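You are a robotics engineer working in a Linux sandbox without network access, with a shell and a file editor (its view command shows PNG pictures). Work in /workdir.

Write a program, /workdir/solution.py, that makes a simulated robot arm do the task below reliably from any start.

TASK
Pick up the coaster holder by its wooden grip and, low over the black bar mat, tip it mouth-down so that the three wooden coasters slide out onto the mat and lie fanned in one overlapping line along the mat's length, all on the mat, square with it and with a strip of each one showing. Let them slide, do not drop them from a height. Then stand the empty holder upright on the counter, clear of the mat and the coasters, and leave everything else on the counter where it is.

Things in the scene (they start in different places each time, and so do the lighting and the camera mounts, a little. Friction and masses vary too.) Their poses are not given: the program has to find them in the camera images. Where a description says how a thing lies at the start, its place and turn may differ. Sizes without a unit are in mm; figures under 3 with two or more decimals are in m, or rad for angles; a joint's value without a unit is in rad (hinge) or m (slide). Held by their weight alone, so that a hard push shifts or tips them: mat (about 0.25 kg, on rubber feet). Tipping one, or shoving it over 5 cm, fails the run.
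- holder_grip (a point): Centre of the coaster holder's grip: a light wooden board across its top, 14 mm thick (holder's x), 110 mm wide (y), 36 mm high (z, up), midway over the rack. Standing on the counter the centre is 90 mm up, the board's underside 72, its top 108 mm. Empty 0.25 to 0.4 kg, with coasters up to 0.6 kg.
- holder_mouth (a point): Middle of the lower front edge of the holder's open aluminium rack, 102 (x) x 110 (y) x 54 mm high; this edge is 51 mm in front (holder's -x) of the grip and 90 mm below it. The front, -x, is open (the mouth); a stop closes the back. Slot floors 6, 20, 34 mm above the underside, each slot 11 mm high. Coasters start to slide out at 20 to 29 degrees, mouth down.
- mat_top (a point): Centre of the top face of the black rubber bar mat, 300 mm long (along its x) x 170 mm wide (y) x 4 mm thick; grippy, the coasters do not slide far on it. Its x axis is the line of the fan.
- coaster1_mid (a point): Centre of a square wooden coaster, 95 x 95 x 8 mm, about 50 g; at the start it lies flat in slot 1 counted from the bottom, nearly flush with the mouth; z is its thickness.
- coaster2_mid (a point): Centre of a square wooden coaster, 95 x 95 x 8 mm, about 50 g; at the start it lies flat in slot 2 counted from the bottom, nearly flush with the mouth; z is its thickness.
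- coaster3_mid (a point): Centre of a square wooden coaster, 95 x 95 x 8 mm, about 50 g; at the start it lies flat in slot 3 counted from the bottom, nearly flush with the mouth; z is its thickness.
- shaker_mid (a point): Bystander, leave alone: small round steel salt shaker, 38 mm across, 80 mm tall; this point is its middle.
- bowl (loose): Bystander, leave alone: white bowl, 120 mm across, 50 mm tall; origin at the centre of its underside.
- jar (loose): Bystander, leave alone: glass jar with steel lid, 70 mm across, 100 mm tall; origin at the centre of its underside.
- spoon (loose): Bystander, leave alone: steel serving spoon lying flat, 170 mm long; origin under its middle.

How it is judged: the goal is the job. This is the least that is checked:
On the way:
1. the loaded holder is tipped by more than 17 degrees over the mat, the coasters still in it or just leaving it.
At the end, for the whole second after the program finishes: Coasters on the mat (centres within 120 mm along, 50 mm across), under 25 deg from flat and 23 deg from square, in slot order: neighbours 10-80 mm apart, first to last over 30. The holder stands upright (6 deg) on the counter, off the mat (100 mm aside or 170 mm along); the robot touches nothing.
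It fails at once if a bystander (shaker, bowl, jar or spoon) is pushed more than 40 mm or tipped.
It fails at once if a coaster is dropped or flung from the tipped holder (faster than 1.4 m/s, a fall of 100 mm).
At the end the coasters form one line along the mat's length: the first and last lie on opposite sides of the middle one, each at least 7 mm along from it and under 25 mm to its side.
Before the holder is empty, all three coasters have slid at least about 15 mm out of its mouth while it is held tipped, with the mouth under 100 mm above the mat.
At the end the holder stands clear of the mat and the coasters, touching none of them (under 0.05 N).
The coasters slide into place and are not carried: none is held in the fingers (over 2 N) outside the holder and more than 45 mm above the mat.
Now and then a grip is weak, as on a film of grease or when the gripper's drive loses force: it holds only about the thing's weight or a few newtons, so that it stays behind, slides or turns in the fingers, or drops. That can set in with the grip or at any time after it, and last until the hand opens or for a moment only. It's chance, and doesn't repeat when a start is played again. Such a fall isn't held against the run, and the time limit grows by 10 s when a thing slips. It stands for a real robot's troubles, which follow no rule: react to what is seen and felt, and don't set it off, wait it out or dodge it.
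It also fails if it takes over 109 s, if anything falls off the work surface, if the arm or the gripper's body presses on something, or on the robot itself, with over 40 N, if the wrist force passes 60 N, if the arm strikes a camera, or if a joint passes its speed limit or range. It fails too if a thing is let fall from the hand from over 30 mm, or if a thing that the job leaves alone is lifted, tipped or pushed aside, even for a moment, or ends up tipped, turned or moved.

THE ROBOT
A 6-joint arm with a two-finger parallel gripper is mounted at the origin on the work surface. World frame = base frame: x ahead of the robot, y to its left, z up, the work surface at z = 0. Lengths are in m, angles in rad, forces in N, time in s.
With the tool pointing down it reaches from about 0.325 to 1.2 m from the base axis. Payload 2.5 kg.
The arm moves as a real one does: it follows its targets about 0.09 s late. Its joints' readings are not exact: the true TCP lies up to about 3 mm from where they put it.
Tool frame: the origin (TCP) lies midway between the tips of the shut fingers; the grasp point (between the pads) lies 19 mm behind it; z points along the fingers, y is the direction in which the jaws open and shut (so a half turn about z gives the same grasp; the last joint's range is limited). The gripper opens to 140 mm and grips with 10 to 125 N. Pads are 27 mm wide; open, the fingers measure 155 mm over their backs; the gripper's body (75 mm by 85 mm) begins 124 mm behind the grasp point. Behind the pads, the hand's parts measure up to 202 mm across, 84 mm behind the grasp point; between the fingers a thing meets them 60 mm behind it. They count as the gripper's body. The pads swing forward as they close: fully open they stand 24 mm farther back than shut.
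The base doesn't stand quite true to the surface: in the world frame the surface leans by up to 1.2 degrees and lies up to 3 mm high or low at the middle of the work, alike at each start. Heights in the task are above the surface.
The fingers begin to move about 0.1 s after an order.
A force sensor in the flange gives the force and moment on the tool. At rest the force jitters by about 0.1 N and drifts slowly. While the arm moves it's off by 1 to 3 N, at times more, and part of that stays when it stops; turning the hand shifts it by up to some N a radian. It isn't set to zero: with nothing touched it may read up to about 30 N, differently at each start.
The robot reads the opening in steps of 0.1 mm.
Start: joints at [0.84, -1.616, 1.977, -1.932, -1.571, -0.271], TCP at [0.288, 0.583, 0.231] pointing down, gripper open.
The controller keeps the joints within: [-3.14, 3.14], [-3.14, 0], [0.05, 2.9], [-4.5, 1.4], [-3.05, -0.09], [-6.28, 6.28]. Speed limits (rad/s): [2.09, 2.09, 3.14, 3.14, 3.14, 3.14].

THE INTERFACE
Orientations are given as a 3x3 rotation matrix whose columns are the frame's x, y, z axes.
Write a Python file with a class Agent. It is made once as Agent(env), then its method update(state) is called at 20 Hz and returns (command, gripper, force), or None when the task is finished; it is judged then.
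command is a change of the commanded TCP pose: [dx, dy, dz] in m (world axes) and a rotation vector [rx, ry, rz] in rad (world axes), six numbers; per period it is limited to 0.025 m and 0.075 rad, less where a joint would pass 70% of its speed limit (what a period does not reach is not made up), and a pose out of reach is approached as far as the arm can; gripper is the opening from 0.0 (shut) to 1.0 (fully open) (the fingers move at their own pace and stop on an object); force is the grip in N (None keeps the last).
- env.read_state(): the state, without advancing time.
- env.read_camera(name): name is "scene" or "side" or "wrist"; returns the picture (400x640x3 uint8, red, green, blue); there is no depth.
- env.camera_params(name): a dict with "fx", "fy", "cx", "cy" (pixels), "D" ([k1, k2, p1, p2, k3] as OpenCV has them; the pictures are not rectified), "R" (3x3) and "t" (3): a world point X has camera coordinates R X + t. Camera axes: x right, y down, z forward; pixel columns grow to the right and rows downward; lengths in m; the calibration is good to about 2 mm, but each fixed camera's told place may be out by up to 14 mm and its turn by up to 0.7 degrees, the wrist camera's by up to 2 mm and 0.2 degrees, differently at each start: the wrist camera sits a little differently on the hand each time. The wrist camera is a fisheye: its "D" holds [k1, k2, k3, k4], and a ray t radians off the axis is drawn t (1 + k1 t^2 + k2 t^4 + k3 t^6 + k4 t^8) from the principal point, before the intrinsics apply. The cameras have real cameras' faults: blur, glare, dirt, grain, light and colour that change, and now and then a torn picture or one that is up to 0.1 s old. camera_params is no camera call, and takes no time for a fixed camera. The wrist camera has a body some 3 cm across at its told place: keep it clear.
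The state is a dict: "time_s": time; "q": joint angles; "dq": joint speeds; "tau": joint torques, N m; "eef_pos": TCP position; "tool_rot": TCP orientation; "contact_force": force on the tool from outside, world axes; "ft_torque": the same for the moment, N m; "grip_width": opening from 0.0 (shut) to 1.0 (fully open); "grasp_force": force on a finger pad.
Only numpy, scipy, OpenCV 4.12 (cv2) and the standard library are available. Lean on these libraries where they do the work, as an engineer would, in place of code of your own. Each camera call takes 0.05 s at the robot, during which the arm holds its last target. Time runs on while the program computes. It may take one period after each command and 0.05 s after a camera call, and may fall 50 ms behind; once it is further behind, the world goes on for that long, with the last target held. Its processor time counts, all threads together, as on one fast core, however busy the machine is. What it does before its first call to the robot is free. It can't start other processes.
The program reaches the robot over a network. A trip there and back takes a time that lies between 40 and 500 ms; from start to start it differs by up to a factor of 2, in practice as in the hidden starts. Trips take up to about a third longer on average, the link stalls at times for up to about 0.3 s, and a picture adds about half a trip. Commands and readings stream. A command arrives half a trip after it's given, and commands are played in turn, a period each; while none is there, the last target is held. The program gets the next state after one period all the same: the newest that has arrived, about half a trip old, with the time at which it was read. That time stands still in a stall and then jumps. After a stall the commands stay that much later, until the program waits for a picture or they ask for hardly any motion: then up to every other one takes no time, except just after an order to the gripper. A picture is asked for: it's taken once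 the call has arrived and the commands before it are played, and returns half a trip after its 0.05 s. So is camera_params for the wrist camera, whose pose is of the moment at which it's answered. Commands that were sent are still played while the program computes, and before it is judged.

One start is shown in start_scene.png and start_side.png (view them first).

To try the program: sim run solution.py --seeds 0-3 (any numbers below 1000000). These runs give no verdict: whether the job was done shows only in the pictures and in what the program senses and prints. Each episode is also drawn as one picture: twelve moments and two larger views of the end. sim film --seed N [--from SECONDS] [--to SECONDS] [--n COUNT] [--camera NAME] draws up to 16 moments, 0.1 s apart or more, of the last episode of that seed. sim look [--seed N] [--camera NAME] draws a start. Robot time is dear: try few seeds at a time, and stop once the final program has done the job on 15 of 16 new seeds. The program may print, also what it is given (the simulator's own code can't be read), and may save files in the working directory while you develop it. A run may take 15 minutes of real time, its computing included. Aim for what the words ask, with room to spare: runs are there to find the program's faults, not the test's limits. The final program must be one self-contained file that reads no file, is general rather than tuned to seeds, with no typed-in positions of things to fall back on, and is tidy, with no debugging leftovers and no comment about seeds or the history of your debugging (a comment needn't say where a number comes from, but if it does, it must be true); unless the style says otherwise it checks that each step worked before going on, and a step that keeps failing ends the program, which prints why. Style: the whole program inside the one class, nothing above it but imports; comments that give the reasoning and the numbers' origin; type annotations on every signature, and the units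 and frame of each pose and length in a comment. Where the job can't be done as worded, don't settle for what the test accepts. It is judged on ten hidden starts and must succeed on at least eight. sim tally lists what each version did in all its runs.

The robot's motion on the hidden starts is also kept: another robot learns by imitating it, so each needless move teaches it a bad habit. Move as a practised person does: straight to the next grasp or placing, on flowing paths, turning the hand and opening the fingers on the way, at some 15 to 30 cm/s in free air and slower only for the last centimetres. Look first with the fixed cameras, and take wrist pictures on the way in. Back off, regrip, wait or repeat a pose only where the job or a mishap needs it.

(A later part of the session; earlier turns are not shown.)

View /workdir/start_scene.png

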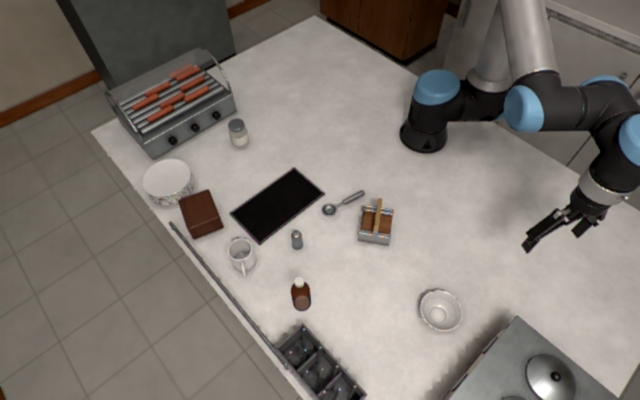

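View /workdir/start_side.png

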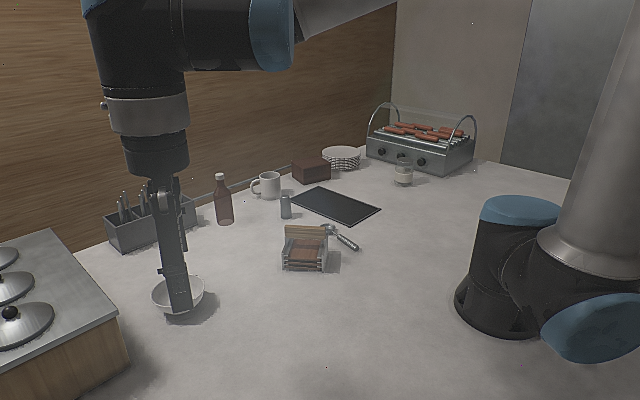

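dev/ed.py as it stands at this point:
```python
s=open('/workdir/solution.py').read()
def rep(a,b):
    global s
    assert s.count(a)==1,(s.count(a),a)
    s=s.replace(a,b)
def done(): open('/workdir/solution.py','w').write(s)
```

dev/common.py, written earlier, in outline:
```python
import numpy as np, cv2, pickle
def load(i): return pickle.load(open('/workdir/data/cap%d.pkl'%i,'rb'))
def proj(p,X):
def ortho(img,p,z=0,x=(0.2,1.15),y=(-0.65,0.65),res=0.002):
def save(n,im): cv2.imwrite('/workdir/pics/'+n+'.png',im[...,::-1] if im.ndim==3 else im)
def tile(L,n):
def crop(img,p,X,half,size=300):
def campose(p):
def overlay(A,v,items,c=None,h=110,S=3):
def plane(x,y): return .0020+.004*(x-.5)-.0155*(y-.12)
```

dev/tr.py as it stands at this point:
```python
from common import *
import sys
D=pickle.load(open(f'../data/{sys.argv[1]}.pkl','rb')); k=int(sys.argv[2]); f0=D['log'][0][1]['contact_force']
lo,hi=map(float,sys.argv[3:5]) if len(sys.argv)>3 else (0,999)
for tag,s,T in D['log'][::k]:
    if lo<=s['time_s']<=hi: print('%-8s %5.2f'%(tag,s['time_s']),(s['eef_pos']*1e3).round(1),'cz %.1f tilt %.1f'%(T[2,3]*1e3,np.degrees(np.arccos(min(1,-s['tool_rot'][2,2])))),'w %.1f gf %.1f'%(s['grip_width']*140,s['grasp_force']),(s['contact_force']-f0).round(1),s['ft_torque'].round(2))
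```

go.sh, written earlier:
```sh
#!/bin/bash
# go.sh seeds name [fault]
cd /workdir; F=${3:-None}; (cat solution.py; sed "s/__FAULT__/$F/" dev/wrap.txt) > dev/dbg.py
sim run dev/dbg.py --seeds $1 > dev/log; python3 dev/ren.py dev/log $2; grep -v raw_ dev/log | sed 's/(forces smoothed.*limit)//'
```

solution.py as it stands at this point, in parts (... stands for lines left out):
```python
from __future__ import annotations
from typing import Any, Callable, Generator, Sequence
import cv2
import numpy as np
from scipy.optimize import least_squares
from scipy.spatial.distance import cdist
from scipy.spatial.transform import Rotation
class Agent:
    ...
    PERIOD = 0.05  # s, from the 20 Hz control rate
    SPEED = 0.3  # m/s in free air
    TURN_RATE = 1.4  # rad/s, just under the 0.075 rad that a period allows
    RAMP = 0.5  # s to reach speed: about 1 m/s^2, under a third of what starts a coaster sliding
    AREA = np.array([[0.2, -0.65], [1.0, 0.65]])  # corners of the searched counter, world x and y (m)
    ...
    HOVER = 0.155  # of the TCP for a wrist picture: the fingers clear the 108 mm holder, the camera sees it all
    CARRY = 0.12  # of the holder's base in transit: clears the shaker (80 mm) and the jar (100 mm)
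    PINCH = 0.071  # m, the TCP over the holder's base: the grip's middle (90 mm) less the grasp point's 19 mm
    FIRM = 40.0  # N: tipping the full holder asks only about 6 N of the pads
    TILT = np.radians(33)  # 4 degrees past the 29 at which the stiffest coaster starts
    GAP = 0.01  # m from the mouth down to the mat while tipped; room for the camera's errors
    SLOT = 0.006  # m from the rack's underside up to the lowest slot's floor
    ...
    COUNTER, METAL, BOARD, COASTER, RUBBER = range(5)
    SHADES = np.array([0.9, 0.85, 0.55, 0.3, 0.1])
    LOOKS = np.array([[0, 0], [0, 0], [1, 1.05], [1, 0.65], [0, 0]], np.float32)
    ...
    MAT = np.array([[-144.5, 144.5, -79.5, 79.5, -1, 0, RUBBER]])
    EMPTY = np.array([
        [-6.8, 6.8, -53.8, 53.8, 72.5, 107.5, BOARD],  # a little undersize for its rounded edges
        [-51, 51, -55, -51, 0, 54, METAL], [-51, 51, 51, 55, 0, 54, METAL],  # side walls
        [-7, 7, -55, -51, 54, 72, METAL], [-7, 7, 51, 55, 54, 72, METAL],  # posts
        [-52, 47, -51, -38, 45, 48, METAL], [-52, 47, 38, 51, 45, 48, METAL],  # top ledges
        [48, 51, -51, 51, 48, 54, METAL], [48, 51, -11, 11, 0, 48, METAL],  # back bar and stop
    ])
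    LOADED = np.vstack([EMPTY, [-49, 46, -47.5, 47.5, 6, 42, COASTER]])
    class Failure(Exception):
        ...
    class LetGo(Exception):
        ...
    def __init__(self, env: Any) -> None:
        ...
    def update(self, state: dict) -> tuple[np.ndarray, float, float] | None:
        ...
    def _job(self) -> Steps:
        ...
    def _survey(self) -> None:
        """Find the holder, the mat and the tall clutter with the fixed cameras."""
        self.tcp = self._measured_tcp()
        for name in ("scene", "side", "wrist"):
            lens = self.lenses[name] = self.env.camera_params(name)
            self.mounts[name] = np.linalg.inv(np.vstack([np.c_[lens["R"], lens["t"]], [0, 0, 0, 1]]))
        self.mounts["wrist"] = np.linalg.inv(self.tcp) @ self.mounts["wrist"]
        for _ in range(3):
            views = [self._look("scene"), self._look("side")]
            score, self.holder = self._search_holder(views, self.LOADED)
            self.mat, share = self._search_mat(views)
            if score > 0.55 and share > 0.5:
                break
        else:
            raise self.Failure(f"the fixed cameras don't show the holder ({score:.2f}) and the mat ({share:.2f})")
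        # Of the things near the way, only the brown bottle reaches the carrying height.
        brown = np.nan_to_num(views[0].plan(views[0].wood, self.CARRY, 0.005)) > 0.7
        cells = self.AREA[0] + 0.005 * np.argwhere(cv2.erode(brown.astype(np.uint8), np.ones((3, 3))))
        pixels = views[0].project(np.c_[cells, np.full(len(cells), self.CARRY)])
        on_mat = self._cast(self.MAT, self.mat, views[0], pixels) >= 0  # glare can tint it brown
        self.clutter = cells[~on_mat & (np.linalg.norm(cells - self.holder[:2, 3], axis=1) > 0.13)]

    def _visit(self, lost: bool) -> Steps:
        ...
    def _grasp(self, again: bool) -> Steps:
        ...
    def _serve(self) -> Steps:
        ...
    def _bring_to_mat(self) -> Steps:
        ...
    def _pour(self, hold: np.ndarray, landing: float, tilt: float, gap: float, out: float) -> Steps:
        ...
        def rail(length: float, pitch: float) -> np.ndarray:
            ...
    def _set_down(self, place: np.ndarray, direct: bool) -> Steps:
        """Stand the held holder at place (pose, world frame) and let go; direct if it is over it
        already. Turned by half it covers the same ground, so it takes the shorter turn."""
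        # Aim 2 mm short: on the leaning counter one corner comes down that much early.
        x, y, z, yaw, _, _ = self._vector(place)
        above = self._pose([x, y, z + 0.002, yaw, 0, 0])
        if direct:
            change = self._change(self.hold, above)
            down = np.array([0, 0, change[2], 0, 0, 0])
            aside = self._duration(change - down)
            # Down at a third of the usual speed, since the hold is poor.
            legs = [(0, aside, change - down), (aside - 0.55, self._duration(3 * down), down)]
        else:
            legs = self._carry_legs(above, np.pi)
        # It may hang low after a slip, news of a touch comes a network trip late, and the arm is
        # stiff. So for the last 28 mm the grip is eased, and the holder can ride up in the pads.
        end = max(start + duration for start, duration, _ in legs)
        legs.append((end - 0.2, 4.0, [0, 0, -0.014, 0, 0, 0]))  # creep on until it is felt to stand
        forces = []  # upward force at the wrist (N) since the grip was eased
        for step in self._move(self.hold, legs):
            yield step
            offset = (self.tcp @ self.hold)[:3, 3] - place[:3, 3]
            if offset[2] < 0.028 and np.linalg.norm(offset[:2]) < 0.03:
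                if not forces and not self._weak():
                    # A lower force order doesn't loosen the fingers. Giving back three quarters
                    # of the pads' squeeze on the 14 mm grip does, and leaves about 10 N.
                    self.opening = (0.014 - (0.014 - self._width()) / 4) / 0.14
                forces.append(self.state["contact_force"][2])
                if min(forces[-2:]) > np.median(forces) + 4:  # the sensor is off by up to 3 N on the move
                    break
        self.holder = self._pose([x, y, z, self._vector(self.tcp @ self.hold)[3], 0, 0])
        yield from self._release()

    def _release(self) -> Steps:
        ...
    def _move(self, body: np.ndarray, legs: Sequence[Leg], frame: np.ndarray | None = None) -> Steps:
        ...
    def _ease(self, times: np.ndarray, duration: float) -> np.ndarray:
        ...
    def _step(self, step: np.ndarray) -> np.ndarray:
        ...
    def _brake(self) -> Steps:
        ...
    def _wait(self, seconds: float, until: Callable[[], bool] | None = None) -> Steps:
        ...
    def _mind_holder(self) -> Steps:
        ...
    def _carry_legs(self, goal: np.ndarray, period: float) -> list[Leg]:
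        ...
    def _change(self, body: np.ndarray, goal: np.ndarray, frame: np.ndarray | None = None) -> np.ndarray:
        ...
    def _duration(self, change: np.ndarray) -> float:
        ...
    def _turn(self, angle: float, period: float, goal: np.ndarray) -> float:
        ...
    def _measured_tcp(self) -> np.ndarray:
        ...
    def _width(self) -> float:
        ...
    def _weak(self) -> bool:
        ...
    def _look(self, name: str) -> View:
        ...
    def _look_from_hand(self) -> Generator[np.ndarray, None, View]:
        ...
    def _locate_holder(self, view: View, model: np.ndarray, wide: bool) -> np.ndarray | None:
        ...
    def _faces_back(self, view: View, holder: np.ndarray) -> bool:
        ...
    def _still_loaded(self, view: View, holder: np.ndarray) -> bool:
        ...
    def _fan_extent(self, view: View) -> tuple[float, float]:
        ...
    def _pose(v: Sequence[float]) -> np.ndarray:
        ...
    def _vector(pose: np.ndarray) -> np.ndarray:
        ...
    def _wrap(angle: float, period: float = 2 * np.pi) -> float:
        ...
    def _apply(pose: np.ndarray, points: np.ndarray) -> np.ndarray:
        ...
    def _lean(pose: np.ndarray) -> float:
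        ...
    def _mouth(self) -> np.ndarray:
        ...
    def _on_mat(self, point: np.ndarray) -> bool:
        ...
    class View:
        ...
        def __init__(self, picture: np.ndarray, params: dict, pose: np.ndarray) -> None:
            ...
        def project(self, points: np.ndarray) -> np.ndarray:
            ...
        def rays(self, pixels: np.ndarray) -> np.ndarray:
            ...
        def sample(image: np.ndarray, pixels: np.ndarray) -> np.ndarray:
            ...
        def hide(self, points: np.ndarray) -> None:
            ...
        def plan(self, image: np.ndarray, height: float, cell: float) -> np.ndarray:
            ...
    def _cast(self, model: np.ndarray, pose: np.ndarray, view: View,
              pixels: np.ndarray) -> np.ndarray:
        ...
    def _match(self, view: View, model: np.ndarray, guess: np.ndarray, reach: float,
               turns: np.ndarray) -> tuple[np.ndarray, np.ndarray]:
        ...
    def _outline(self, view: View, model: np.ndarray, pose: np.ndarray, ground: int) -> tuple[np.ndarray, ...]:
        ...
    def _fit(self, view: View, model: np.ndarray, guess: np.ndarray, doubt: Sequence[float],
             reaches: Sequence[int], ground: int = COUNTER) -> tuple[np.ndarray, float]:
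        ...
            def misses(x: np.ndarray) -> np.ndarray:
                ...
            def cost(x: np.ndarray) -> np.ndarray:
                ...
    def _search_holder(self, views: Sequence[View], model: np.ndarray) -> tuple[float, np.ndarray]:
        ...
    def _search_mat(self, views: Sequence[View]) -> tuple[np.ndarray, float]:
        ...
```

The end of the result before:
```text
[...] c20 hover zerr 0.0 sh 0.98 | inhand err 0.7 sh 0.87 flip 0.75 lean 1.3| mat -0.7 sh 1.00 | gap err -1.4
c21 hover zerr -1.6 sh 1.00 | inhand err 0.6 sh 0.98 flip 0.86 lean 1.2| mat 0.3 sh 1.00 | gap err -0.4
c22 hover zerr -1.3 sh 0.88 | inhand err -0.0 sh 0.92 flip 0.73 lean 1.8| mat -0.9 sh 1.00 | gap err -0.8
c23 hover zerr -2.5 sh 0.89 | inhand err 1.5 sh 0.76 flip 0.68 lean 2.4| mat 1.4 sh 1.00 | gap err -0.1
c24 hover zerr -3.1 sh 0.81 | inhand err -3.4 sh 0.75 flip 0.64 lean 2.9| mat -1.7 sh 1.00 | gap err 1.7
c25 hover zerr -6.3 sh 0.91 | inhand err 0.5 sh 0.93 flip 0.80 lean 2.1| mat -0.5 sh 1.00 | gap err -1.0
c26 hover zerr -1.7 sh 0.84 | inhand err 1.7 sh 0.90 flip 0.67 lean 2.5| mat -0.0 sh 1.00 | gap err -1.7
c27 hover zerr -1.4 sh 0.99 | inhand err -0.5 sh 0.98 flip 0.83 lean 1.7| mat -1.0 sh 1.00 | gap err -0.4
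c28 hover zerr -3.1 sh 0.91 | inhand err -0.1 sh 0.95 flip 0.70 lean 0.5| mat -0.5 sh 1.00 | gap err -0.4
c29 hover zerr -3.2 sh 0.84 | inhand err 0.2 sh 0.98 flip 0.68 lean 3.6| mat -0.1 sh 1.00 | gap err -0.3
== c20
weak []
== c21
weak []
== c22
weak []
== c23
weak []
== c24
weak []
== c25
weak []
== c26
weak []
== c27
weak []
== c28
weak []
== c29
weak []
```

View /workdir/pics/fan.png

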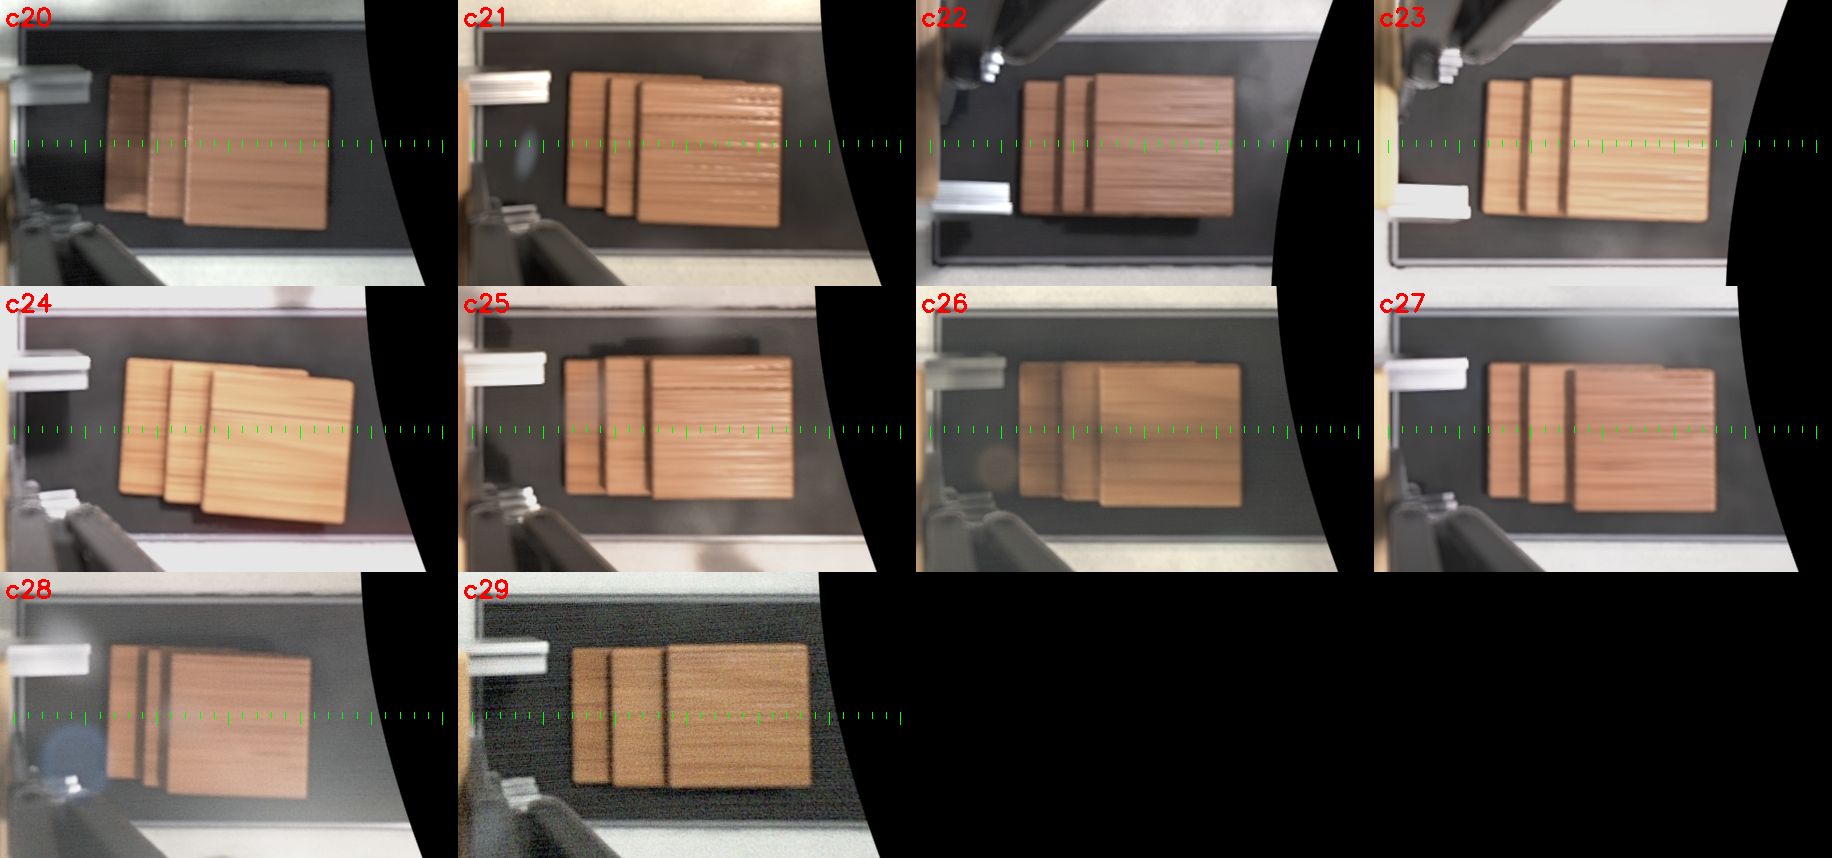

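```bash
cd /workdir/dev; python3 - <<'E'
from ed import *
rep("self.CARRY, 0.005)) > 0.7","self.CARRY, 0.005)) > 0.4")
rep('''        self.clutter = cells[~on_mat & (np.linalg.norm(cells - self.holder[:2, 3], axis=1) > 0.13)]''','''        around_holder = np.array([[-65, 65, -70, 70, 0, 115, self.BOARD]])
        self.clutter = cells[~on_mat & (self._cast(around_holder, self.holder, views[0], pixels) < 0)]''')
done()
E
python3 - <<'E'
from common import *
import sys; sys.path.insert(0,'..')
from solution import Agent
class Env:
    def __init__(s,d): s.d=d
    def read_camera(s,c): return s.d[c][0]
    def camera_params(s,c): return s.d[c+'_p'] if c!='wrist' else s.d['side_p']
ds=[load(i) for i in range(20)]
for i in range(20,30):
    D=pickle.load(open(f'../data/c{i}.pkl','rb')); d={'st':ds[0]['st']}
    for p in D['pics'][:2]: d[p['cam']]=[p['im']]; d[p['cam']+'_p']=p['p']
    ds.append(d)
for i,d in enumerate(ds):
    A=Agent(Env(d));A.state=d['st'];A._survey(); A.tcp=A.holder@A._pose([0,0,.071,np.pi/2,0,np.pi]);A.hold=np.linalg.inv(A.tcp)@A.holder
    g=A.mat@A._pose([-.045,0,.06,np.pi,0,0]); l=A._carry_legs(g,2*np.pi); P=np.linspace(A.holder[:2,3],g[:2,3],20); dd=np.linalg.norm(P[:,None]-A.clutter,axis=2)
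    print(i,len(A.clutter),l[-2][2][0],round(dd.min(),3),A.clutter[dd.min(0).argmin()],end=' | ' if i%3<2 else '\n')
E
```

```text
0 506 -0.0 0.244 [ 0.805 -0.165] | 1 422 -0.0 0.253 [ 0.83 -0.21] | 2 774 -0.0 0.302 [ 0.81 -0.22]
3 618 -0.0 0.299 [0.79 0.21] | 4 501 -0.0 0.196 [ 0.78 -0.14] | 5 557 -0.0 0.188 [0.83  0.145]
6 478 -0.0 0.225 [ 0.835 -0.19 ] | 7 528 -0.0 0.273 [0.84  0.185] | 8 649 -0.0 0.273 [0.815 0.155]
9 581 -0.0 0.121 [0.795 0.195] | 10 497 -0.0 0.203 [ 0.81 -0.23] | 11 550 -0.0 0.31 [0.805 0.195]
12 22 -0.0 0.183 [0.84  0.175] | 13 567 -0.0 0.141 [ 0.735 -0.045] | 14 546 -0.0 0.24 [ 0.825 -0.115]
15 479 -0.0 0.13 [ 0.785 -0.12 ] | 16 14 -0.0 0.324 [0.83  0.235] | 17 536 -0.0 0.294 [ 0.81  -0.215]
18 529 -0.0 0.217 [0.84 0.17] | 19 132 -0.0 0.282 [0.795 0.19 ] | 20 663 -0.0 0.271 [ 0.795 -0.23 ]
21 322 -0.0 0.28 [0.85  0.205] | 22 625 -0.0 0.25 [0.805 0.22 ] | 23 586 -0.0 0.299 [ 0.79  -0.165]
24 544 -0.0 0.215 [0.805 0.25 ] | 25 378 -0.0 0.336 [ 0.825 -0.15 ] | 26 445 -0.0 0.191 [ 0.8  -0.13]
27 604 -0.0 0.16 [ 0.745 -0.195] | 28 496 -0.0 0.23 [ 0.775 -0.13 ] | 29 6 -0.0 0.339 [ 0.845 -0.215]
```

```bash
cd /workdir; sim run solution.py --seeds 100-107 | tee dev/final1.log | sed 's/(forces smoothed.*limit)//'
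```

```text
seed 100: ran (24.23 s, 0.35 s of it while the program computed)
  peaks : {'wrist_N': 20.79, 'joint_speed': 0.39}
  printed:
    The coasters are seen from -84 to 68 mm along the mat.
    Done: the holder is empty and stands where it stood.
seed 101: ran (20.94 s, 0.37 s of it while the program computed)
  peaks : {'wrist_N': 17.18, 'joint_speed': 0.26}
  printed:
    The coasters are seen from -88 to 68 mm along the mat.
    Done: the holder is empty and stands where it stood.
seed 102: ran (23.71 s, 0.32 s of it while the program computed)
  peaks : {'wrist_N': 15.72, 'joint_speed': 0.57}
  printed:
    The coasters are seen from -84 to 68 mm along the mat.
    Done: the holder is empty and stands where it stood.
seed 103: ran (22.85 s, 0.35 s of it while the program computed)
  peaks : {'wrist_N': 17.37, 'joint_speed': 0.56}
  printed:
    The coasters are seen from -78 to 80 mm along the mat.
    Done: the holder is empty and stands where it stood.
seed 104: ran (22.65 s, 0.33 s of it while the program computed)
  peaks : {'wrist_N': 21.29, 'joint_speed': 0.33}
  printed:
    The coasters are seen from -72 to 76 mm along the mat.
    Done: the holder is empty and stands where it stood.
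seed 105: ran (24.86 s, 0.42 s of it while the program computed)
  peaks : {'wrist_N': 22.91, 'joint_speed': 0.46}
  printed:
    The coasters are seen from -84 to 70 mm along the mat.
    Done: the holder is empty and stands where it stood.
seed 106: ran (21.95 s, 0.27 s of it while the program computed)
  peaks : {'wrist_N': 7.25, 'joint_speed': 0.6}
  printed:
    The coasters are seen from -88 to 70 mm along the mat.
    Done: the holder is empty and stands where it stood.
seed 107: ran (33.32 s, 0.57 s of it while the program computed)
  peaks : {'wrist_N': 51.1, 'joint_speed': 0.56}
  printed:
    9.7 s: the grip is weak; looking for the holder.
    14.3 s: the grip is weak; looking for the holder.
    The coasters are seen from -82 to 70 mm along the mat.
    Done: the holder is empty and stands where it stood.
seed 100 drawn, picture: /workdir/pics/film_78_100.png
seed 101 drawn, picture: /workdir/pics/film_78_101.png
seed 102 drawn, picture: /workdir/pics/film_78_102.png
seed 103 drawn, picture: /workdir/pics/film_78_103.png
seed 104 drawn, picture: /workdir/pics/film_78_104.png
seed 105 drawn, picture: /workdir/pics/film_78_105.png
seed 106 drawn, picture: /workdir/pics/film_78_106.png
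seed 107 drawn, picture: /workdir/pics/film_78_107.png
8 run
```

```bash
cd /workdir; sim film --seed 107 --from 6.8 --to 11.3 --n 16 --camera wrist; sim film --seed 107 --from 11.4 --to 15.9 --n 16 --camera wrist; ls -t pics | head -2
```

View /workdir/pics/film_78_107.png

View /workdir/pics/part_6_107.png

View /workdir/pics/part_7_107.png

```text
picture: /workdir/pics/part_6_107.png
picture: /workdir/pics/part_7_107.png
part_7_107.png
part_6_107.png
```

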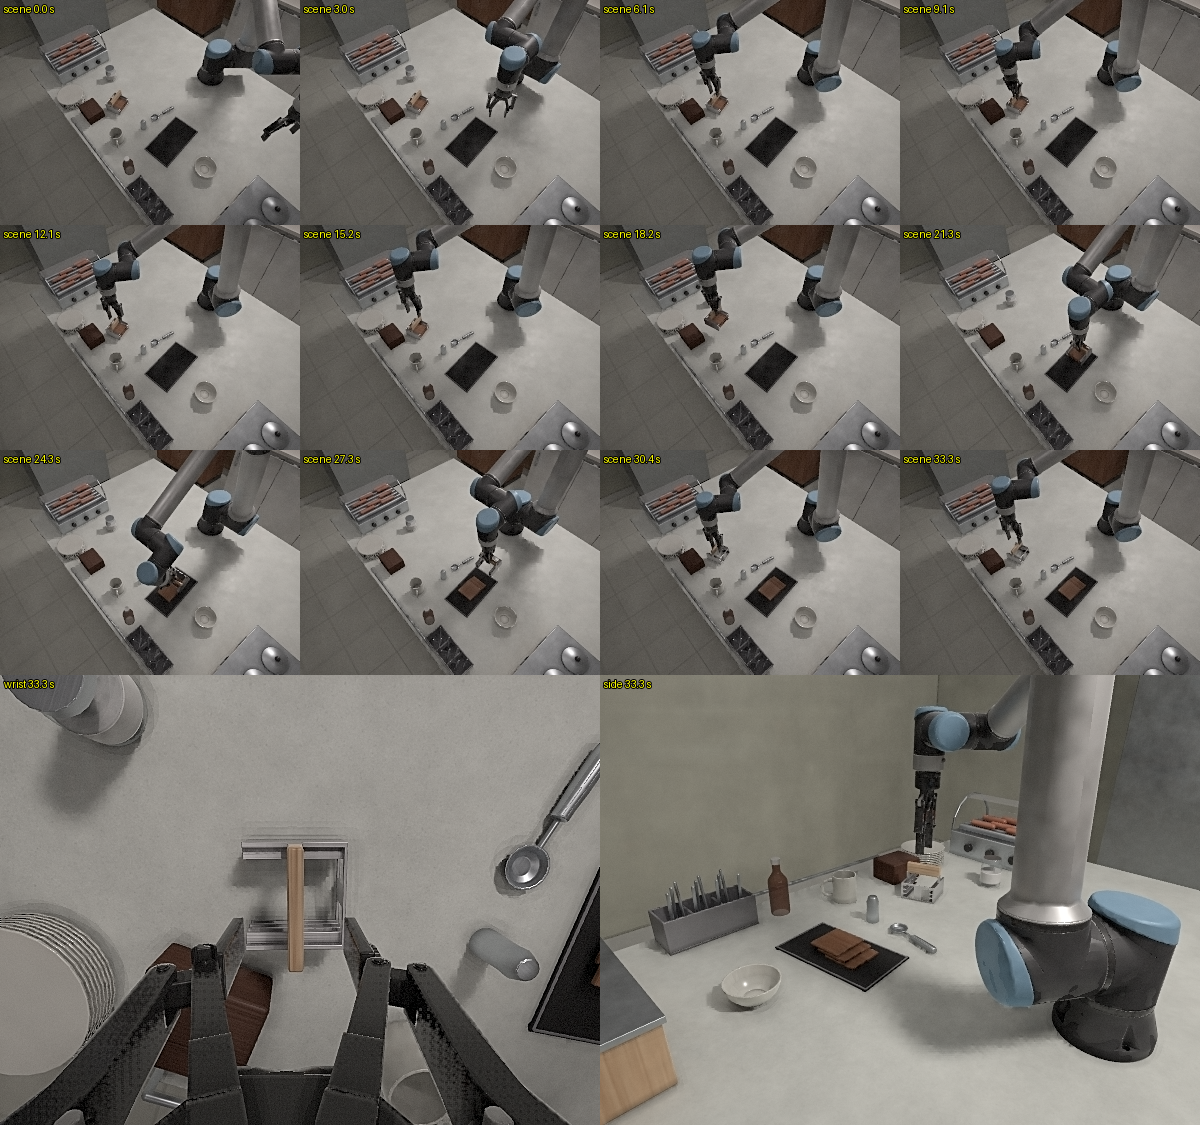

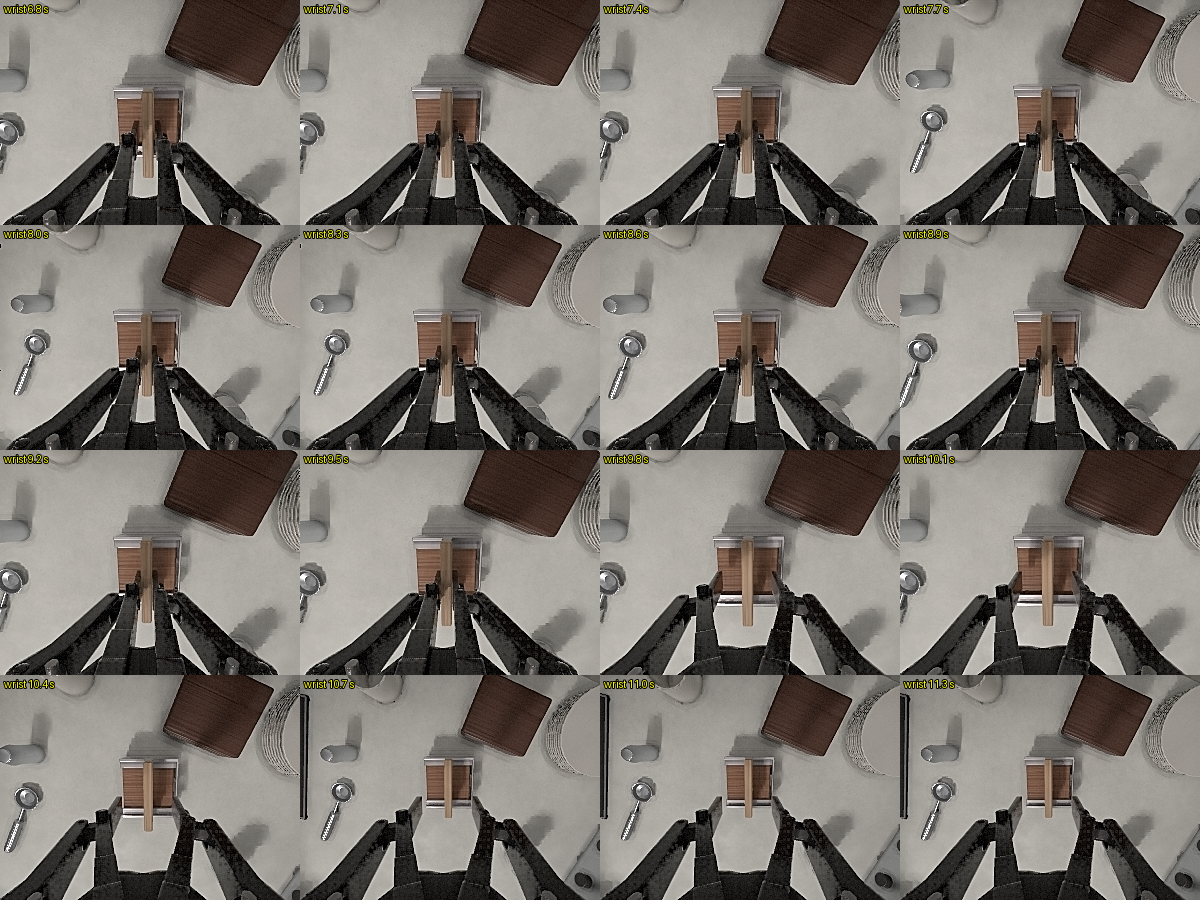

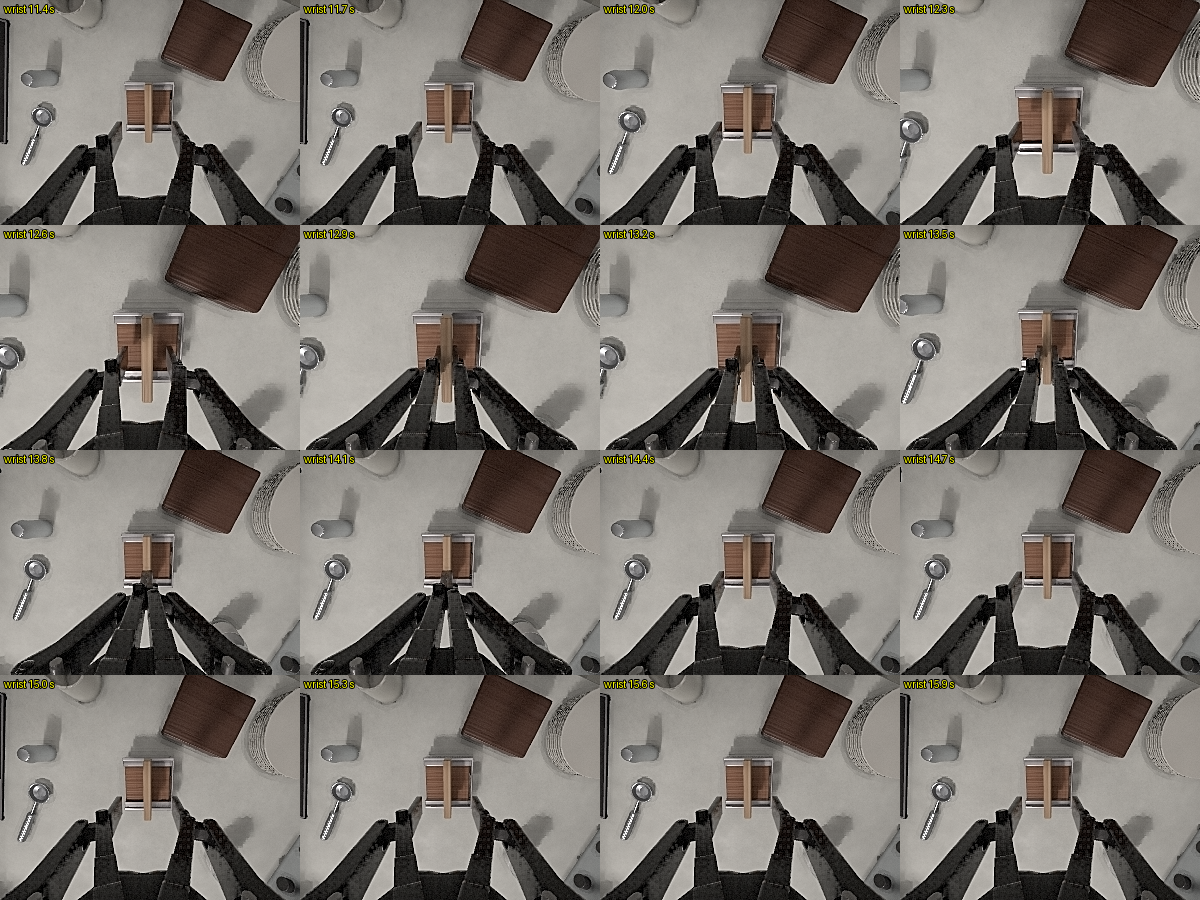

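```bash
cd /workdir/dev; python3 - <<'E'
from ed import *
rep("So for the last 28 mm the grip is eased","So for the grip's 36 mm of height it is eased")
rep("if offset[2] < 0.028 and","if offset[2] < 0.036 and")
rep('''                if not forces and not self._weak():
                    # A lower force order doesn't loosen the fingers. Giving back three quarters
                    # of the pads' squeeze on the 14 mm grip does, and leaves about 10 N.
                    self.opening = (0.014 - (0.014 - self._width()) / 4) / 0.14
''','''                # A lower force order doesn't loosen the fingers. Ordering 0.2 mm less than the
                # grip's 14 mm does, and leaves about 5 N.
                self.opening = 0.0138 / 0.14
''')
done()
E
./go.sh 30 g "('_set_down',1.0,0.15,14.0)" | grep -v drawn;  ./go.sh 31 g "('_set_down',1.0,0.1,14.2)"| grep -v drawn; for n in g30 g31; do python3 tr.py $n 1 > /tmp/x; grep -B9 -A9 -m1 _release /tmp/x | cut -c1-105; done
```

```text
seed 30: ran (23.18 s, 0.44 s of it while the program computed)
  peaks : {'wrist_N': 38.74, 'joint_speed': 0.42}
  printed:
    The coasters are seen from -88 to 58 mm along the mat.
    inject at 17.2583
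    Done: the holder is empty and stands where it stood.
1 run
seed 31: ran (22.9 s, 0.46 s of it while the program computed)
  peaks : {'wrist_N': 28.66, 'joint_speed': 0.38}
  printed:
    The coasters are seen from -82 to 78 mm along the mat.
    inject at 16.6583
    Done: the holder is empty and stands where it stood.
1 run
_set_down 19.09 [ 614.3 -218.1  177. ] cz 78.7 tilt 0.1 w 12.0 gf 41.3 [-0.3 -3.5 -3.2] [-0.68  0.09  0.2
_set_down 19.15 [ 615.1 -219.8  168.1] cz 77.2 tilt 0.0 w 12.0 gf 41.3 [-0.2 -2.7 -3.4] [-0.57  0.15  0.2
_set_down 19.20 [ 615.4 -220.2  159. ] cz 76.7 tilt 0.0 w 12.0 gf 41.3 [-0.1 -3.1 -2.3] [-0.5   0.17  0.2
_set_down 19.26 [ 615.4 -220.3  146.9] cz 76.5 tilt 0.0 w 12.0 gf 41.3 [-0.8 -3.  -3.3] [-0.45  0.18  0.2
_set_down 19.30 [ 615.4 -220.2  137.6] cz 76.4 tilt 0.0 w 12.0 gf 41.3 [ 0.1 -1.6 -3.6] [-0.44  0.2   0.2
_set_down 19.34 [ 615.3 -220.2  128.2] cz 76.3 tilt 0.0 w 12.0 gf 41.3 [-0.  -2.5 -3.6] [-0.44  0.2   0.2
_set_down 19.40 [ 615.2 -220.1  115.4] cz 76.2 tilt 0.0 w 12.0 gf 41.3 [-0.2 -1.8 -4. ] [-0.44  0.2   0.2
_set_down 19.43 [ 615.1 -220.   108.6] cz 76.0 tilt 0.1 w 12.0 gf 41.3 [-0.5 -1.9 -4.5] [-0.45  0.18  0.2
_set_down 19.51 [ 614.9 -219.9   95.2] cz 75.8 tilt 0.1 w 13.8 gf 5.0 [7.5 7.2 4.1] [ 2.03 -2.22  0.18]
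_release 19.55 [ 615.6 -220.1   90.1] cz 75.8 tilt 0.0 w 14.0 gf 10.3 [-0.8  4.  21.4] [1.71 0.48 0.26]
_release 19.59 [ 616.3 -220.4   86.3] cz 75.8 tilt 0.1 w 14.0 gf 12.2 [-0.4  4.9 25.1] [2.1  0.24 0.27]
_release 19.66 [ 616.8 -220.6   81.8] cz 75.8 tilt 0.2 w 14.0 gf 14.4 [-0.5  7.6 29.7] [2.56 0.24 0.27]
_release 19.71 [ 617.1 -220.6   80. ] cz 75.8 tilt 0.2 w 14.0 gf 15.3 [-0.5  8.5 32.1] [2.81 0.37 0.26]
_release 19.75 [ 617.2 -220.7   79.2] cz 75.8 tilt 0.2 w 14.0 gf 15.6 [-0.8  8.9 32.7] [2.92 0.48 0.28]
_release 19.81 [ 617.2 -220.7   78.8] cz 75.8 tilt 0.2 w 14.0 gf 15.7 [-1.4  9.1 33.4] [3.02 0.69 0.27]
_release 19.85 [ 617.3 -220.7   78.7] cz 75.8 tilt 0.2 w 14.0 gf 15.7 [-1.6  8.6 33.2] [3.05 0.77 0.28]
_release 19.90 [ 617.3 -220.7   78.7] cz 75.8 tilt 0.3 w 14.0 gf 16.1 [-4.3 10.1 37.5] [3.51 1.57 0.28]
_release 19.96 [ 617.4 -220.8   78.6] cz 75.8 tilt 0.3 w 14.0 gf 15.3 [-3.3  8.6 32.5] [3.01 1.25 0.27]
_release 19.99 [ 617.4 -220.8   78.5] cz 75.8 tilt 0.3 w 14.0 gf 15.6 [-3.   9.5 34.2] [3.19 1.14 0.27]
_set_down 18.97 [656.6 272.6 162.3] cz 79.6 tilt 0.0 w 11.8 gf 42.3 [ 0.3 -1.  -1.6] [-0.02  0.11  0.14]
_set_down 19.02 [656.7 272.8 152.2] cz 75.9 tilt 0.0 w 11.8 gf 42.3 [ 1.1 -1.7 -3.3] [-0.08  0.12  0.14]
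_set_down 19.05 [656.6 272.9 144.8] cz 73.8 tilt 0.0 w 11.8 gf 42.3 [ 1.3 -3.  -3. ] [-0.1   0.14  0.14]
_set_down 19.12 [656.5 272.8 129.4] cz 72.8 tilt 0.0 w 11.8 gf 42.3 [ 0.  -2.6 -3.1] [-0.11  0.15  0.15]
_set_down 19.17 [656.4 272.8 117.8] cz 72.6 tilt 0.0 w 11.8 gf 42.3 [-0.6 -2.5 -3.8] [-0.1   0.14  0.14]
_set_down 19.22 [656.3 272.8 106.9] cz 72.5 tilt 0.0 w 11.8 gf 42.3 [ 0.2 -2.4 -3.5] [-0.11  0.15  0.13]
_set_down 19.24 [656.2 272.7 101.9] cz 72.4 tilt 0.1 w 11.8 gf 42.3 [ 0.8 -2.4 -3.9] [-0.11  0.14  0.15]
_set_down 19.31 [656.1 272.6  90.2] cz 72.2 tilt 0.1 w 13.8 gf 4.3 [ 1.5 -1.7 -4.7] [-0.17  0.11  0.14]
_set_down 19.37 [656.8 272.8  83.3] cz 72.1 tilt 0.0 w 13.8 gf 9.8 [-2.1 -0.4 17.3] [0.34 0.94 0.13]
_release 19.41 [657.3 273.   79.9] cz 72.1 tilt 0.1 w 14.0 gf 11.2 [-1.8  0.6 20.2] [0.45 0.91 0.13]
_release 19.47 [657.7 273.1  76.7] cz 72.1 tilt 0.1 w 14.0 gf 12.6 [-2.6  1.3 23. ] [0.51 1.01 0.13]
_release 19.52 [658.  273.2  75.3] cz 72.1 tilt 0.2 w 14.0 gf 13.2 [-2.7  1.3 24.2] [0.48 1.18 0.13]
_release 19.56 [658.1 273.2  74.7] cz 72.1 tilt 0.2 w 14.0 gf 13.4 [-3.1  1.  24.9] [0.42 1.39 0.13]
_release 19.61 [658.1 273.2  74.5] cz 72.1 tilt 0.2 w 14.0 gf 13.5 [-3.8  0.6 25.1] [0.35 1.57 0.13]
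_release 19.67 [658.2 273.2  74.4] cz 72.1 tilt 0.2 w 14.0 gf 13.7 [-5.3  0.2 27.6] [0.19 2.16 0.13]
_release 19.72 [658.2 273.2  74.3] cz 72.1 tilt 0.2 w 14.0 gf 13.7 [-4.7  0.5 26.9] [0.34 1.83 0.13]
_release 19.75 [658.2 273.2  74.3] cz 72.1 tilt 0.2 w 14.0 gf 13.5 [-3.7  0.2 25.2] [0.23 1.64 0.13]
_release 19.82 [658.2 273.2  74.2] cz 72.1 tilt 0.2 w 14.8 gf 0.2 [ 2.4 -1.5  4.2] [-0.11 -0.11  0.14]
_visit   19.86 [657.4 273.   73.2] cz 72.3 tilt 0.1 w 23.8 gf 0.0 [ 0.5 -1.5 -0.9] [-0.1   0.22  0.15]
```

```bash
cd /workdir/dev; python3 - <<'E'
from ed import *
rep('''        # It may hang low after a slip, news of a touch comes a network trip late, and the arm is
        # stiff. So for the grip's 36 mm of height it is eased, and the holder can ride up in the pads.
''','''        # After a slip it can hang low by up to the grip's 36 mm, news of a touch comes a network trip
        # late, and the arm is stiff. So the fingers ease for the last 36 mm: it can ride up in the pads.
''')
rep("since the grip was eased","since the fingers eased")
done()
E
cd ..; sed -n '/def _set_down/,/def _faces_back/p' solution.py; awk 'length>120' solution.py; sim run solution.py --seeds 200-207 | tee dev/final1.log | sed 's/(forces smoothed.*limit)//'
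```

```text
    def _set_down(self, place: np.ndarray, direct: bool) -> Steps:
        """Stand the held holder at place (pose, world frame) and let go; direct if it is over it
        already. Turned by half it covers the same ground, so it takes the shorter turn."""
        # Aim 2 mm short: on the leaning counter one corner comes down that much early.
        x, y, z, yaw, _, _ = self._vector(place)
        above = self._pose([x, y, z + 0.002, yaw, 0, 0])
        if direct:
            change = self._change(self.hold, above)
            down = np.array([0, 0, change[2], 0, 0, 0])
            aside = self._duration(change - down)
            # Down at a third of the usual speed, since the hold is poor.
            legs = [(0, aside, change - down), (aside - 0.55, self._duration(3 * down), down)]
        else:
            legs = self._carry_legs(above, np.pi)
        # After a slip it can hang low by up to the grip's 36 mm, news of a touch comes a network trip
        # late, and the arm is stiff. So the fingers ease for the last 36 mm: it can ride up in the pads.
        end = max(start + duration for start, duration, _ in legs)
        legs.append((end - 0.2, 4.0, [0, 0, -0.014, 0, 0, 0]))  # creep on until it is felt to stand
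        forces = []  # upward force at the wrist (N) since the fingers eased
        for step in self._move(self.hold, legs):
            yield step
            offset = (self.tcp @ self.hold)[:3, 3] - place[:3, 3]
            if offset[2] < 0.036 and np.linalg.norm(offset[:2]) < 0.03:
                # A lower force order doesn't loosen the fingers. Ordering 0.2 mm less than the
                # grip's 14 mm does, and leaves about 5 N.
                self.opening = 0.0138 / 0.14
                forces.append(self.state["contact_force"][2])
                if min(forces[-2:]) > np.median(forces) + 4:  # the sensor is off by up to 3 N on the move
                    break
        self.holder = self._pose([x, y, z, self._vector(self.tcp @ self.hold)[3], 0, 0])
        yield from self._release()

    def _release(self) -> Steps:
        """Open the fingers until they are clear of the holder's grip."""
        self.hold, self.opening = None, 0.5
        yield from self._wait(2.0, lambda: self._width() > 0.02)
        if self._width() <= 0.02:
            raise self.Failure("the gripper doesn't open")

    # -------------------------------------------------------------------- motion

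    def _move(self, body: np.ndarray, legs: Sequence[Leg], frame: np.ndarray | None = None) -> Steps:
        """Move body (a pose in the tool frame) by legs given in frame (a pose in the world; the world
        itself by default). Legs that overlap in time add up to one flowing path."""
        frame = np.eye(4) if frame is None else frame
        origin = self._vector(np.linalg.inv(frame) @ self.tcp @ body)
        end = max(start + duration for start, duration, _ in legs)
        times = self.PERIOD * np.arange(1, np.ceil(end / self.PERIOD) + 1)
        path = origin + sum(np.outer(self._ease(times - start, duration), change) for start, duration, change in legs)
        for point in path:
            target = frame @ self._pose(point) @ np.linalg.inv(body)
            turn = Rotation.from_matrix(target[:3, :3] @ self.tcp[:3, :3].T).as_rotvec()
            yield self._step(np.r_[target[:3, 3] - self.tcp[:3, 3], turn])
            yield from self._mind_holder()

    def _ease(self, times: np.ndarray, duration: float) -> np.ndarray:
        """The share of a leg that is done at times (s): a soft start, a steady speed, a soft stop."""
        clock = np.linspace(0, duration, 201)
        ramp = np.minimum(clock, duration - clock) / min(self.RAMP, duration / 2)
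        way = np.cumsum(np.sin(np.pi / 2 * np.minimum(ramp, 1)) ** 2)
        return np.interp(times, clock, way / way[-1])

    def _step(self, step: np.ndarray) -> np.ndarray:
        """Book a command (m, rad; world axes) into the commanded pose, and hand it on."""
        self.last_step, self.tcp = step, self.tcp.copy()
        self.tcp[:3, 3] += step[:3]
        self.tcp[:3, :3] = Rotation.from_rotvec(step[3:]).as_matrix() @ self.tcp[:3, :3]
        return step

    def _brake(self) -> Steps:
        """Come to rest from a move that is broken off."""
        step = self.last_step
        for share in (0.75, 0.5, 0.25):
            yield self._step(share * step)

    def _wait(self, seconds: float, until: Callable[[], bool] | None = None) -> Steps:
        """Hold still for seconds, or less if until() comes true."""
        for _ in range(round(seconds / self.PERIOD)):
            yield self._step(np.zeros(6))
            if until is not None and until():
                return

    def _mind_holder(self) -> Steps:
        """Break off if the fingers have shut past the 14 mm grip: the holder is gone."""
        if self.hold is not None and self._width() < 0.006:
            x, y, _, yaw, _, _ = self._vector(self._measured_tcp() @ self.hold)
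            yield from self._brake()
            self.holder, self.hold = self._pose([x, y, 0, yaw, 0, 0]), None
            raise self.LetGo("the holder slid out of the fingers")

    def _carry_legs(self, goal: np.ndarray, period: float) -> list[Leg]:
        """Legs that take the held holder to goal (pose, world frame); yaws period (rad) apart are alike."""
        now, change = self._vector(self.tcp @ self.hold), self._change(self.hold, goal)
        change[3] = self._turn(change[3], period, goal[:2, 3])
        across = change * [1, 1, 0, 1, 1, 1]
        duration = self._duration(across)
        if np.linalg.norm(change[:2]) < 0.1 and self._on_mat(now) and self._on_mat(goal[:3, 3]):
            return [(0, 0.7, change - across), (0.2, duration, across)]  # nothing to get over
        # It is over 90 mm up before it has gone 3 mm sideways, and comes down the same way.
        rise, fall = self.CARRY - now[2], self.CARRY - goal[2, 3]
        start, down = 0.5, (1.0 if fall > 0.08 else 0.7)
        legs = [(0, 0.9, [0, 0, rise, 0, 0, 0]), (start, duration, across),
                (start + duration - 0.4, down, [0, 0, -fall, 0, 0, 0])]
        # Bow toward the robot if the rack (75 mm to its corners) would come near the bottle.
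        shares = self._ease(np.linspace(0, duration, 21), duration)[:, None]
        bulge = self._ease(duration / 2 - np.abs(np.linspace(-duration / 2, duration / 2, 21)), duration / 2)[:, None]
        bows = np.outer([0, 0.03, 0.06], [-1, 0, 0, 0, 0, 0])
        room = [cdist(now[:2] + shares * change[:2] + bulge * bow[:2], self.clutter).min(initial=0.09) for bow in bows]
        bow = bows[np.argmax(np.round(room, 2))]
        return legs + [(start, duration / 2, bow), (start + duration / 2, duration / 2, -bow)]

    def _change(self, body: np.ndarray, goal: np.ndarray, frame: np.ndarray | None = None) -> np.ndarray:
        """The change (as in a Leg) that takes body (pose, tool frame) to goal (pose in frame, or the world)."""
        now = self.tcp @ body if frame is None else np.linalg.inv(frame) @ self.tcp @ body
        change = self._vector(goal) - self._vector(now)
        change[3] = self._wrap(change[3])
        return change

    def _duration(self, change: np.ndarray) -> float:
        """Time (s) for a leg's change at the free-air speeds."""
        steady = max(np.linalg.norm(change[:3]) / self.SPEED, np.linalg.norm(change[3:]) / self.TURN_RATE)
        return max(steady + self.RAMP, 0.55)

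    def _turn(self, angle: float, period: float, goal: np.ndarray) -> float:
        """The shortest turn (rad) like angle, give or take period, that keeps the last joint
        inside its 6.28 rad on the way to goal (world x and y, m)."""
        swing = np.arctan2(goal[1], goal[0]) - np.arctan2(self.tcp[1, 3], self.tcp[0, 3])
        turns = self._wrap(angle, period) + period * np.array([0, -1, 1])
        return float(min(turns[np.abs(self.state["q"][5] + swing - turns) < 5.9], key=abs))

    # ------------------------------------------------------------------- sensing

    def _measured_tcp(self) -> np.ndarray:
        """The TCP's pose in the latest state, world frame."""
        return np.vstack([np.c_[self.state["tool_rot"], self.state["eef_pos"]], [0, 0, 0, 1]])

    def _width(self) -> float:
        """The opening between the pads (m)."""
        return 0.14 * self.state["grip_width"]

    def _weak(self) -> bool:
        """Whether the pads press with less than half of the firm grip."""
        return self.state["grasp_force"] < self.FIRM / 2

    def _look(self, name: str) -> View:
        """A picture from a fixed camera."""
        return self.View(self.env.read_camera(name), self.lenses[name], self.mounts[name])

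    def _look_from_hand(self) -> Generator[np.ndarray, None, View]:
        """A wrist picture at the end of a move, with the fingers marked as hidden."""
        yield from self._wait(0.1)  # the arm runs 0.09 s late
        picture = self.env.read_camera("wrist")
        self.state = self.env.read_state()
        self.last_step = np.zeros(6)
        yield from self._mind_holder()
        fell_short = np.linalg.norm(self.state["eef_pos"] - self.tcp[:3, 3]) > 0.002
        if fell_short and np.abs(self.state["dq"]).max() < 0.02:  # the controller doesn't make that up
            self.tcp = self._measured_tcp()
        view = self.View(picture, self.lenses["wrist"], self.tcp @ self.mounts["wrist"])
        # Outlines of a finger and of its outer link (y and z, m, tool frame), read off wrist pictures.
        pad = self._width() / 2
        finger = [(pad, 0.001), (pad + 0.01, 0.001), (pad + 0.021, -0.052), (pad + 0.02, -0.16), (pad, -0.16)]
        link = [(pad, -0.075), (pad + 0.038, -0.073), (pad / 2 + 0.066, -0.15), (pad, -0.15)]
        for outline in (finger, link):
            for side in (-1, 1):
                corners = np.array([[x, side * y, z] for x in (-0.015, 0.015) for y, z in outline])
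                view.hide(self._apply(self.tcp, corners))
        return view

    def _locate_holder(self, view: View, model: np.ndarray, wide: bool) -> np.ndarray | None:
        """The standing holder's pose (world frame) in a wrist view, near self.holder; wide after a mishap."""
        on_mat = self._on_mat(self.holder[:3, 3])
        guess = self._pose([*self.holder[:2, 3], self.mat[2, 3] * on_mat, self._vector(self.holder)[3], 0, 0])
        if self.spilling:
            # Coasters that stick out spoil the correlation, but it has fallen only a few cm and
            # along its own length: try the rack's edges from a row of starts.
            pose, share = max((self._fit(view, self.EMPTY, guess @ self._pose([x, 0, 0, 0, 0, 0]),
                                         (0.01, 0.01, 0.002, 0.1, 0.03, 0.03), (16, 6, 3), self.COASTER)
                               for x in np.arange(-0.045, 0.046, 0.015)), key=lambda fit: fit[1])
        else:
            if wide:
                scores, poses = self._match(view, model, guess, 0.1, np.radians(np.arange(-60, 61, 10)))
                guess = poses[scores.argmax()]
            scores, poses = self._match(view, model, guess, 0.045, np.radians(np.arange(-12, 13, 4)))
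            height, lean = (0.005, 0.08) if wide else (0.002, 0.005)  # m, rad: it may have come down on something
            pose, share = self._fit(view, model, poses[scores.argmax()], (0.01, 0.01, height, 0.1, lean, lean),
                                    (8, 4, 3), self.RUBBER if on_mat else self.COUNTER)
            if not self.emptied and self._faces_back(view, pose):
                pose = pose @ self._pose([0, 0, 0, np.pi, 0, 0])
        if share < 0.45:
            return None
        # The pads will right a leaning holder about its grip, 90 mm up.
        return self._pose([*(self._apply(pose, np.array([0, 0, 0.09])) - [0, 0, 0.09]), self._vector(pose)[3], 0, 0])

    def _faces_back(self, view: View, holder: np.ndarray) -> bool:
seed 200: ran (25.45 s, 0.35 s of it while the program computed)
  peaks : {'wrist_N': 15.03, 'joint_speed': 0.33}
  printed:
    The coasters are seen from -78 to 84 mm along the mat.
    Done: the holder is empty and stands where it stood.
seed 201: ran (23.04 s, 0.44 s of it while the program computed)
  peaks : {'wrist_N': 15.77, 'joint_speed': 0.55}
  printed:
    The coasters are seen from -86 to 64 mm along the mat.
    Done: the holder is empty and stands where it stood.
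seed 202: ran (22.17 s, 0.34 s of it while the program computed)
  peaks : {'wrist_N': 17.11, 'joint_speed': 0.55}
  printed:
    The coasters are seen from -84 to 60 mm along the mat.
    Done: the holder is empty and stands where it stood.
seed 203: ran (23.38 s, 0.36 s of it while the program computed)
  peaks : {'wrist_N': 9.04, 'joint_speed': 0.57}
  printed:
    The coasters are seen from -84 to 70 mm along the mat.
    Done: the holder is empty and stands where it stood.
seed 204: ran (22.97 s, 0.33 s of it while the program computed)
  peaks : {'wrist_N': 18.32, 'joint_speed': 0.34}
  printed:
    The coasters are seen from -86 to 72 mm along the mat.
    Done: the holder is empty and stands where it stood.
seed 205: ran (24.51 s, 0.37 s of it while the program computed)
  peaks : {'wrist_N': 15.59, 'joint_speed': 0.33}
  printed:
    The coasters are seen from -78 to 66 mm along the mat.
    Done: the holder is empty and stands where it stood.
seed 206: ran (22.37 s, 0.37 s of it while the program computed)
  peaks : {'wrist_N': 12.35, 'joint_speed': 0.32}
  printed:
    The coasters are seen from -72 to 92 mm along the mat.
    Done: the holder is empty and stands where it stood.
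seed 207: ran (22.72 s, 0.39 s of it while the program computed)
  peaks : {'wrist_N': 20.49, 'joint_speed': 0.33}
  printed:
    The coasters are seen from -82 to 78 mm along the mat.
    Done: the holder is empty and stands where it stood.
seed 200 drawn, picture: /workdir/pics/film_88_200.png
seed 201 drawn, picture: /workdir/pics/film_88_201.png
seed 202 drawn, picture: /workdir/pics/film_88_202.png
seed 203 drawn, picture: /workdir/pics/film_88_203.png
seed 204 drawn, picture: /workdir/pics/film_88_204.png
seed 205 drawn, picture: /workdir/pics/film_88_205.png
seed 206 drawn, picture: /workdir/pics/film_88_206.png
seed 207 drawn, picture: /workdir/pics/film_88_207.png
8 run
```

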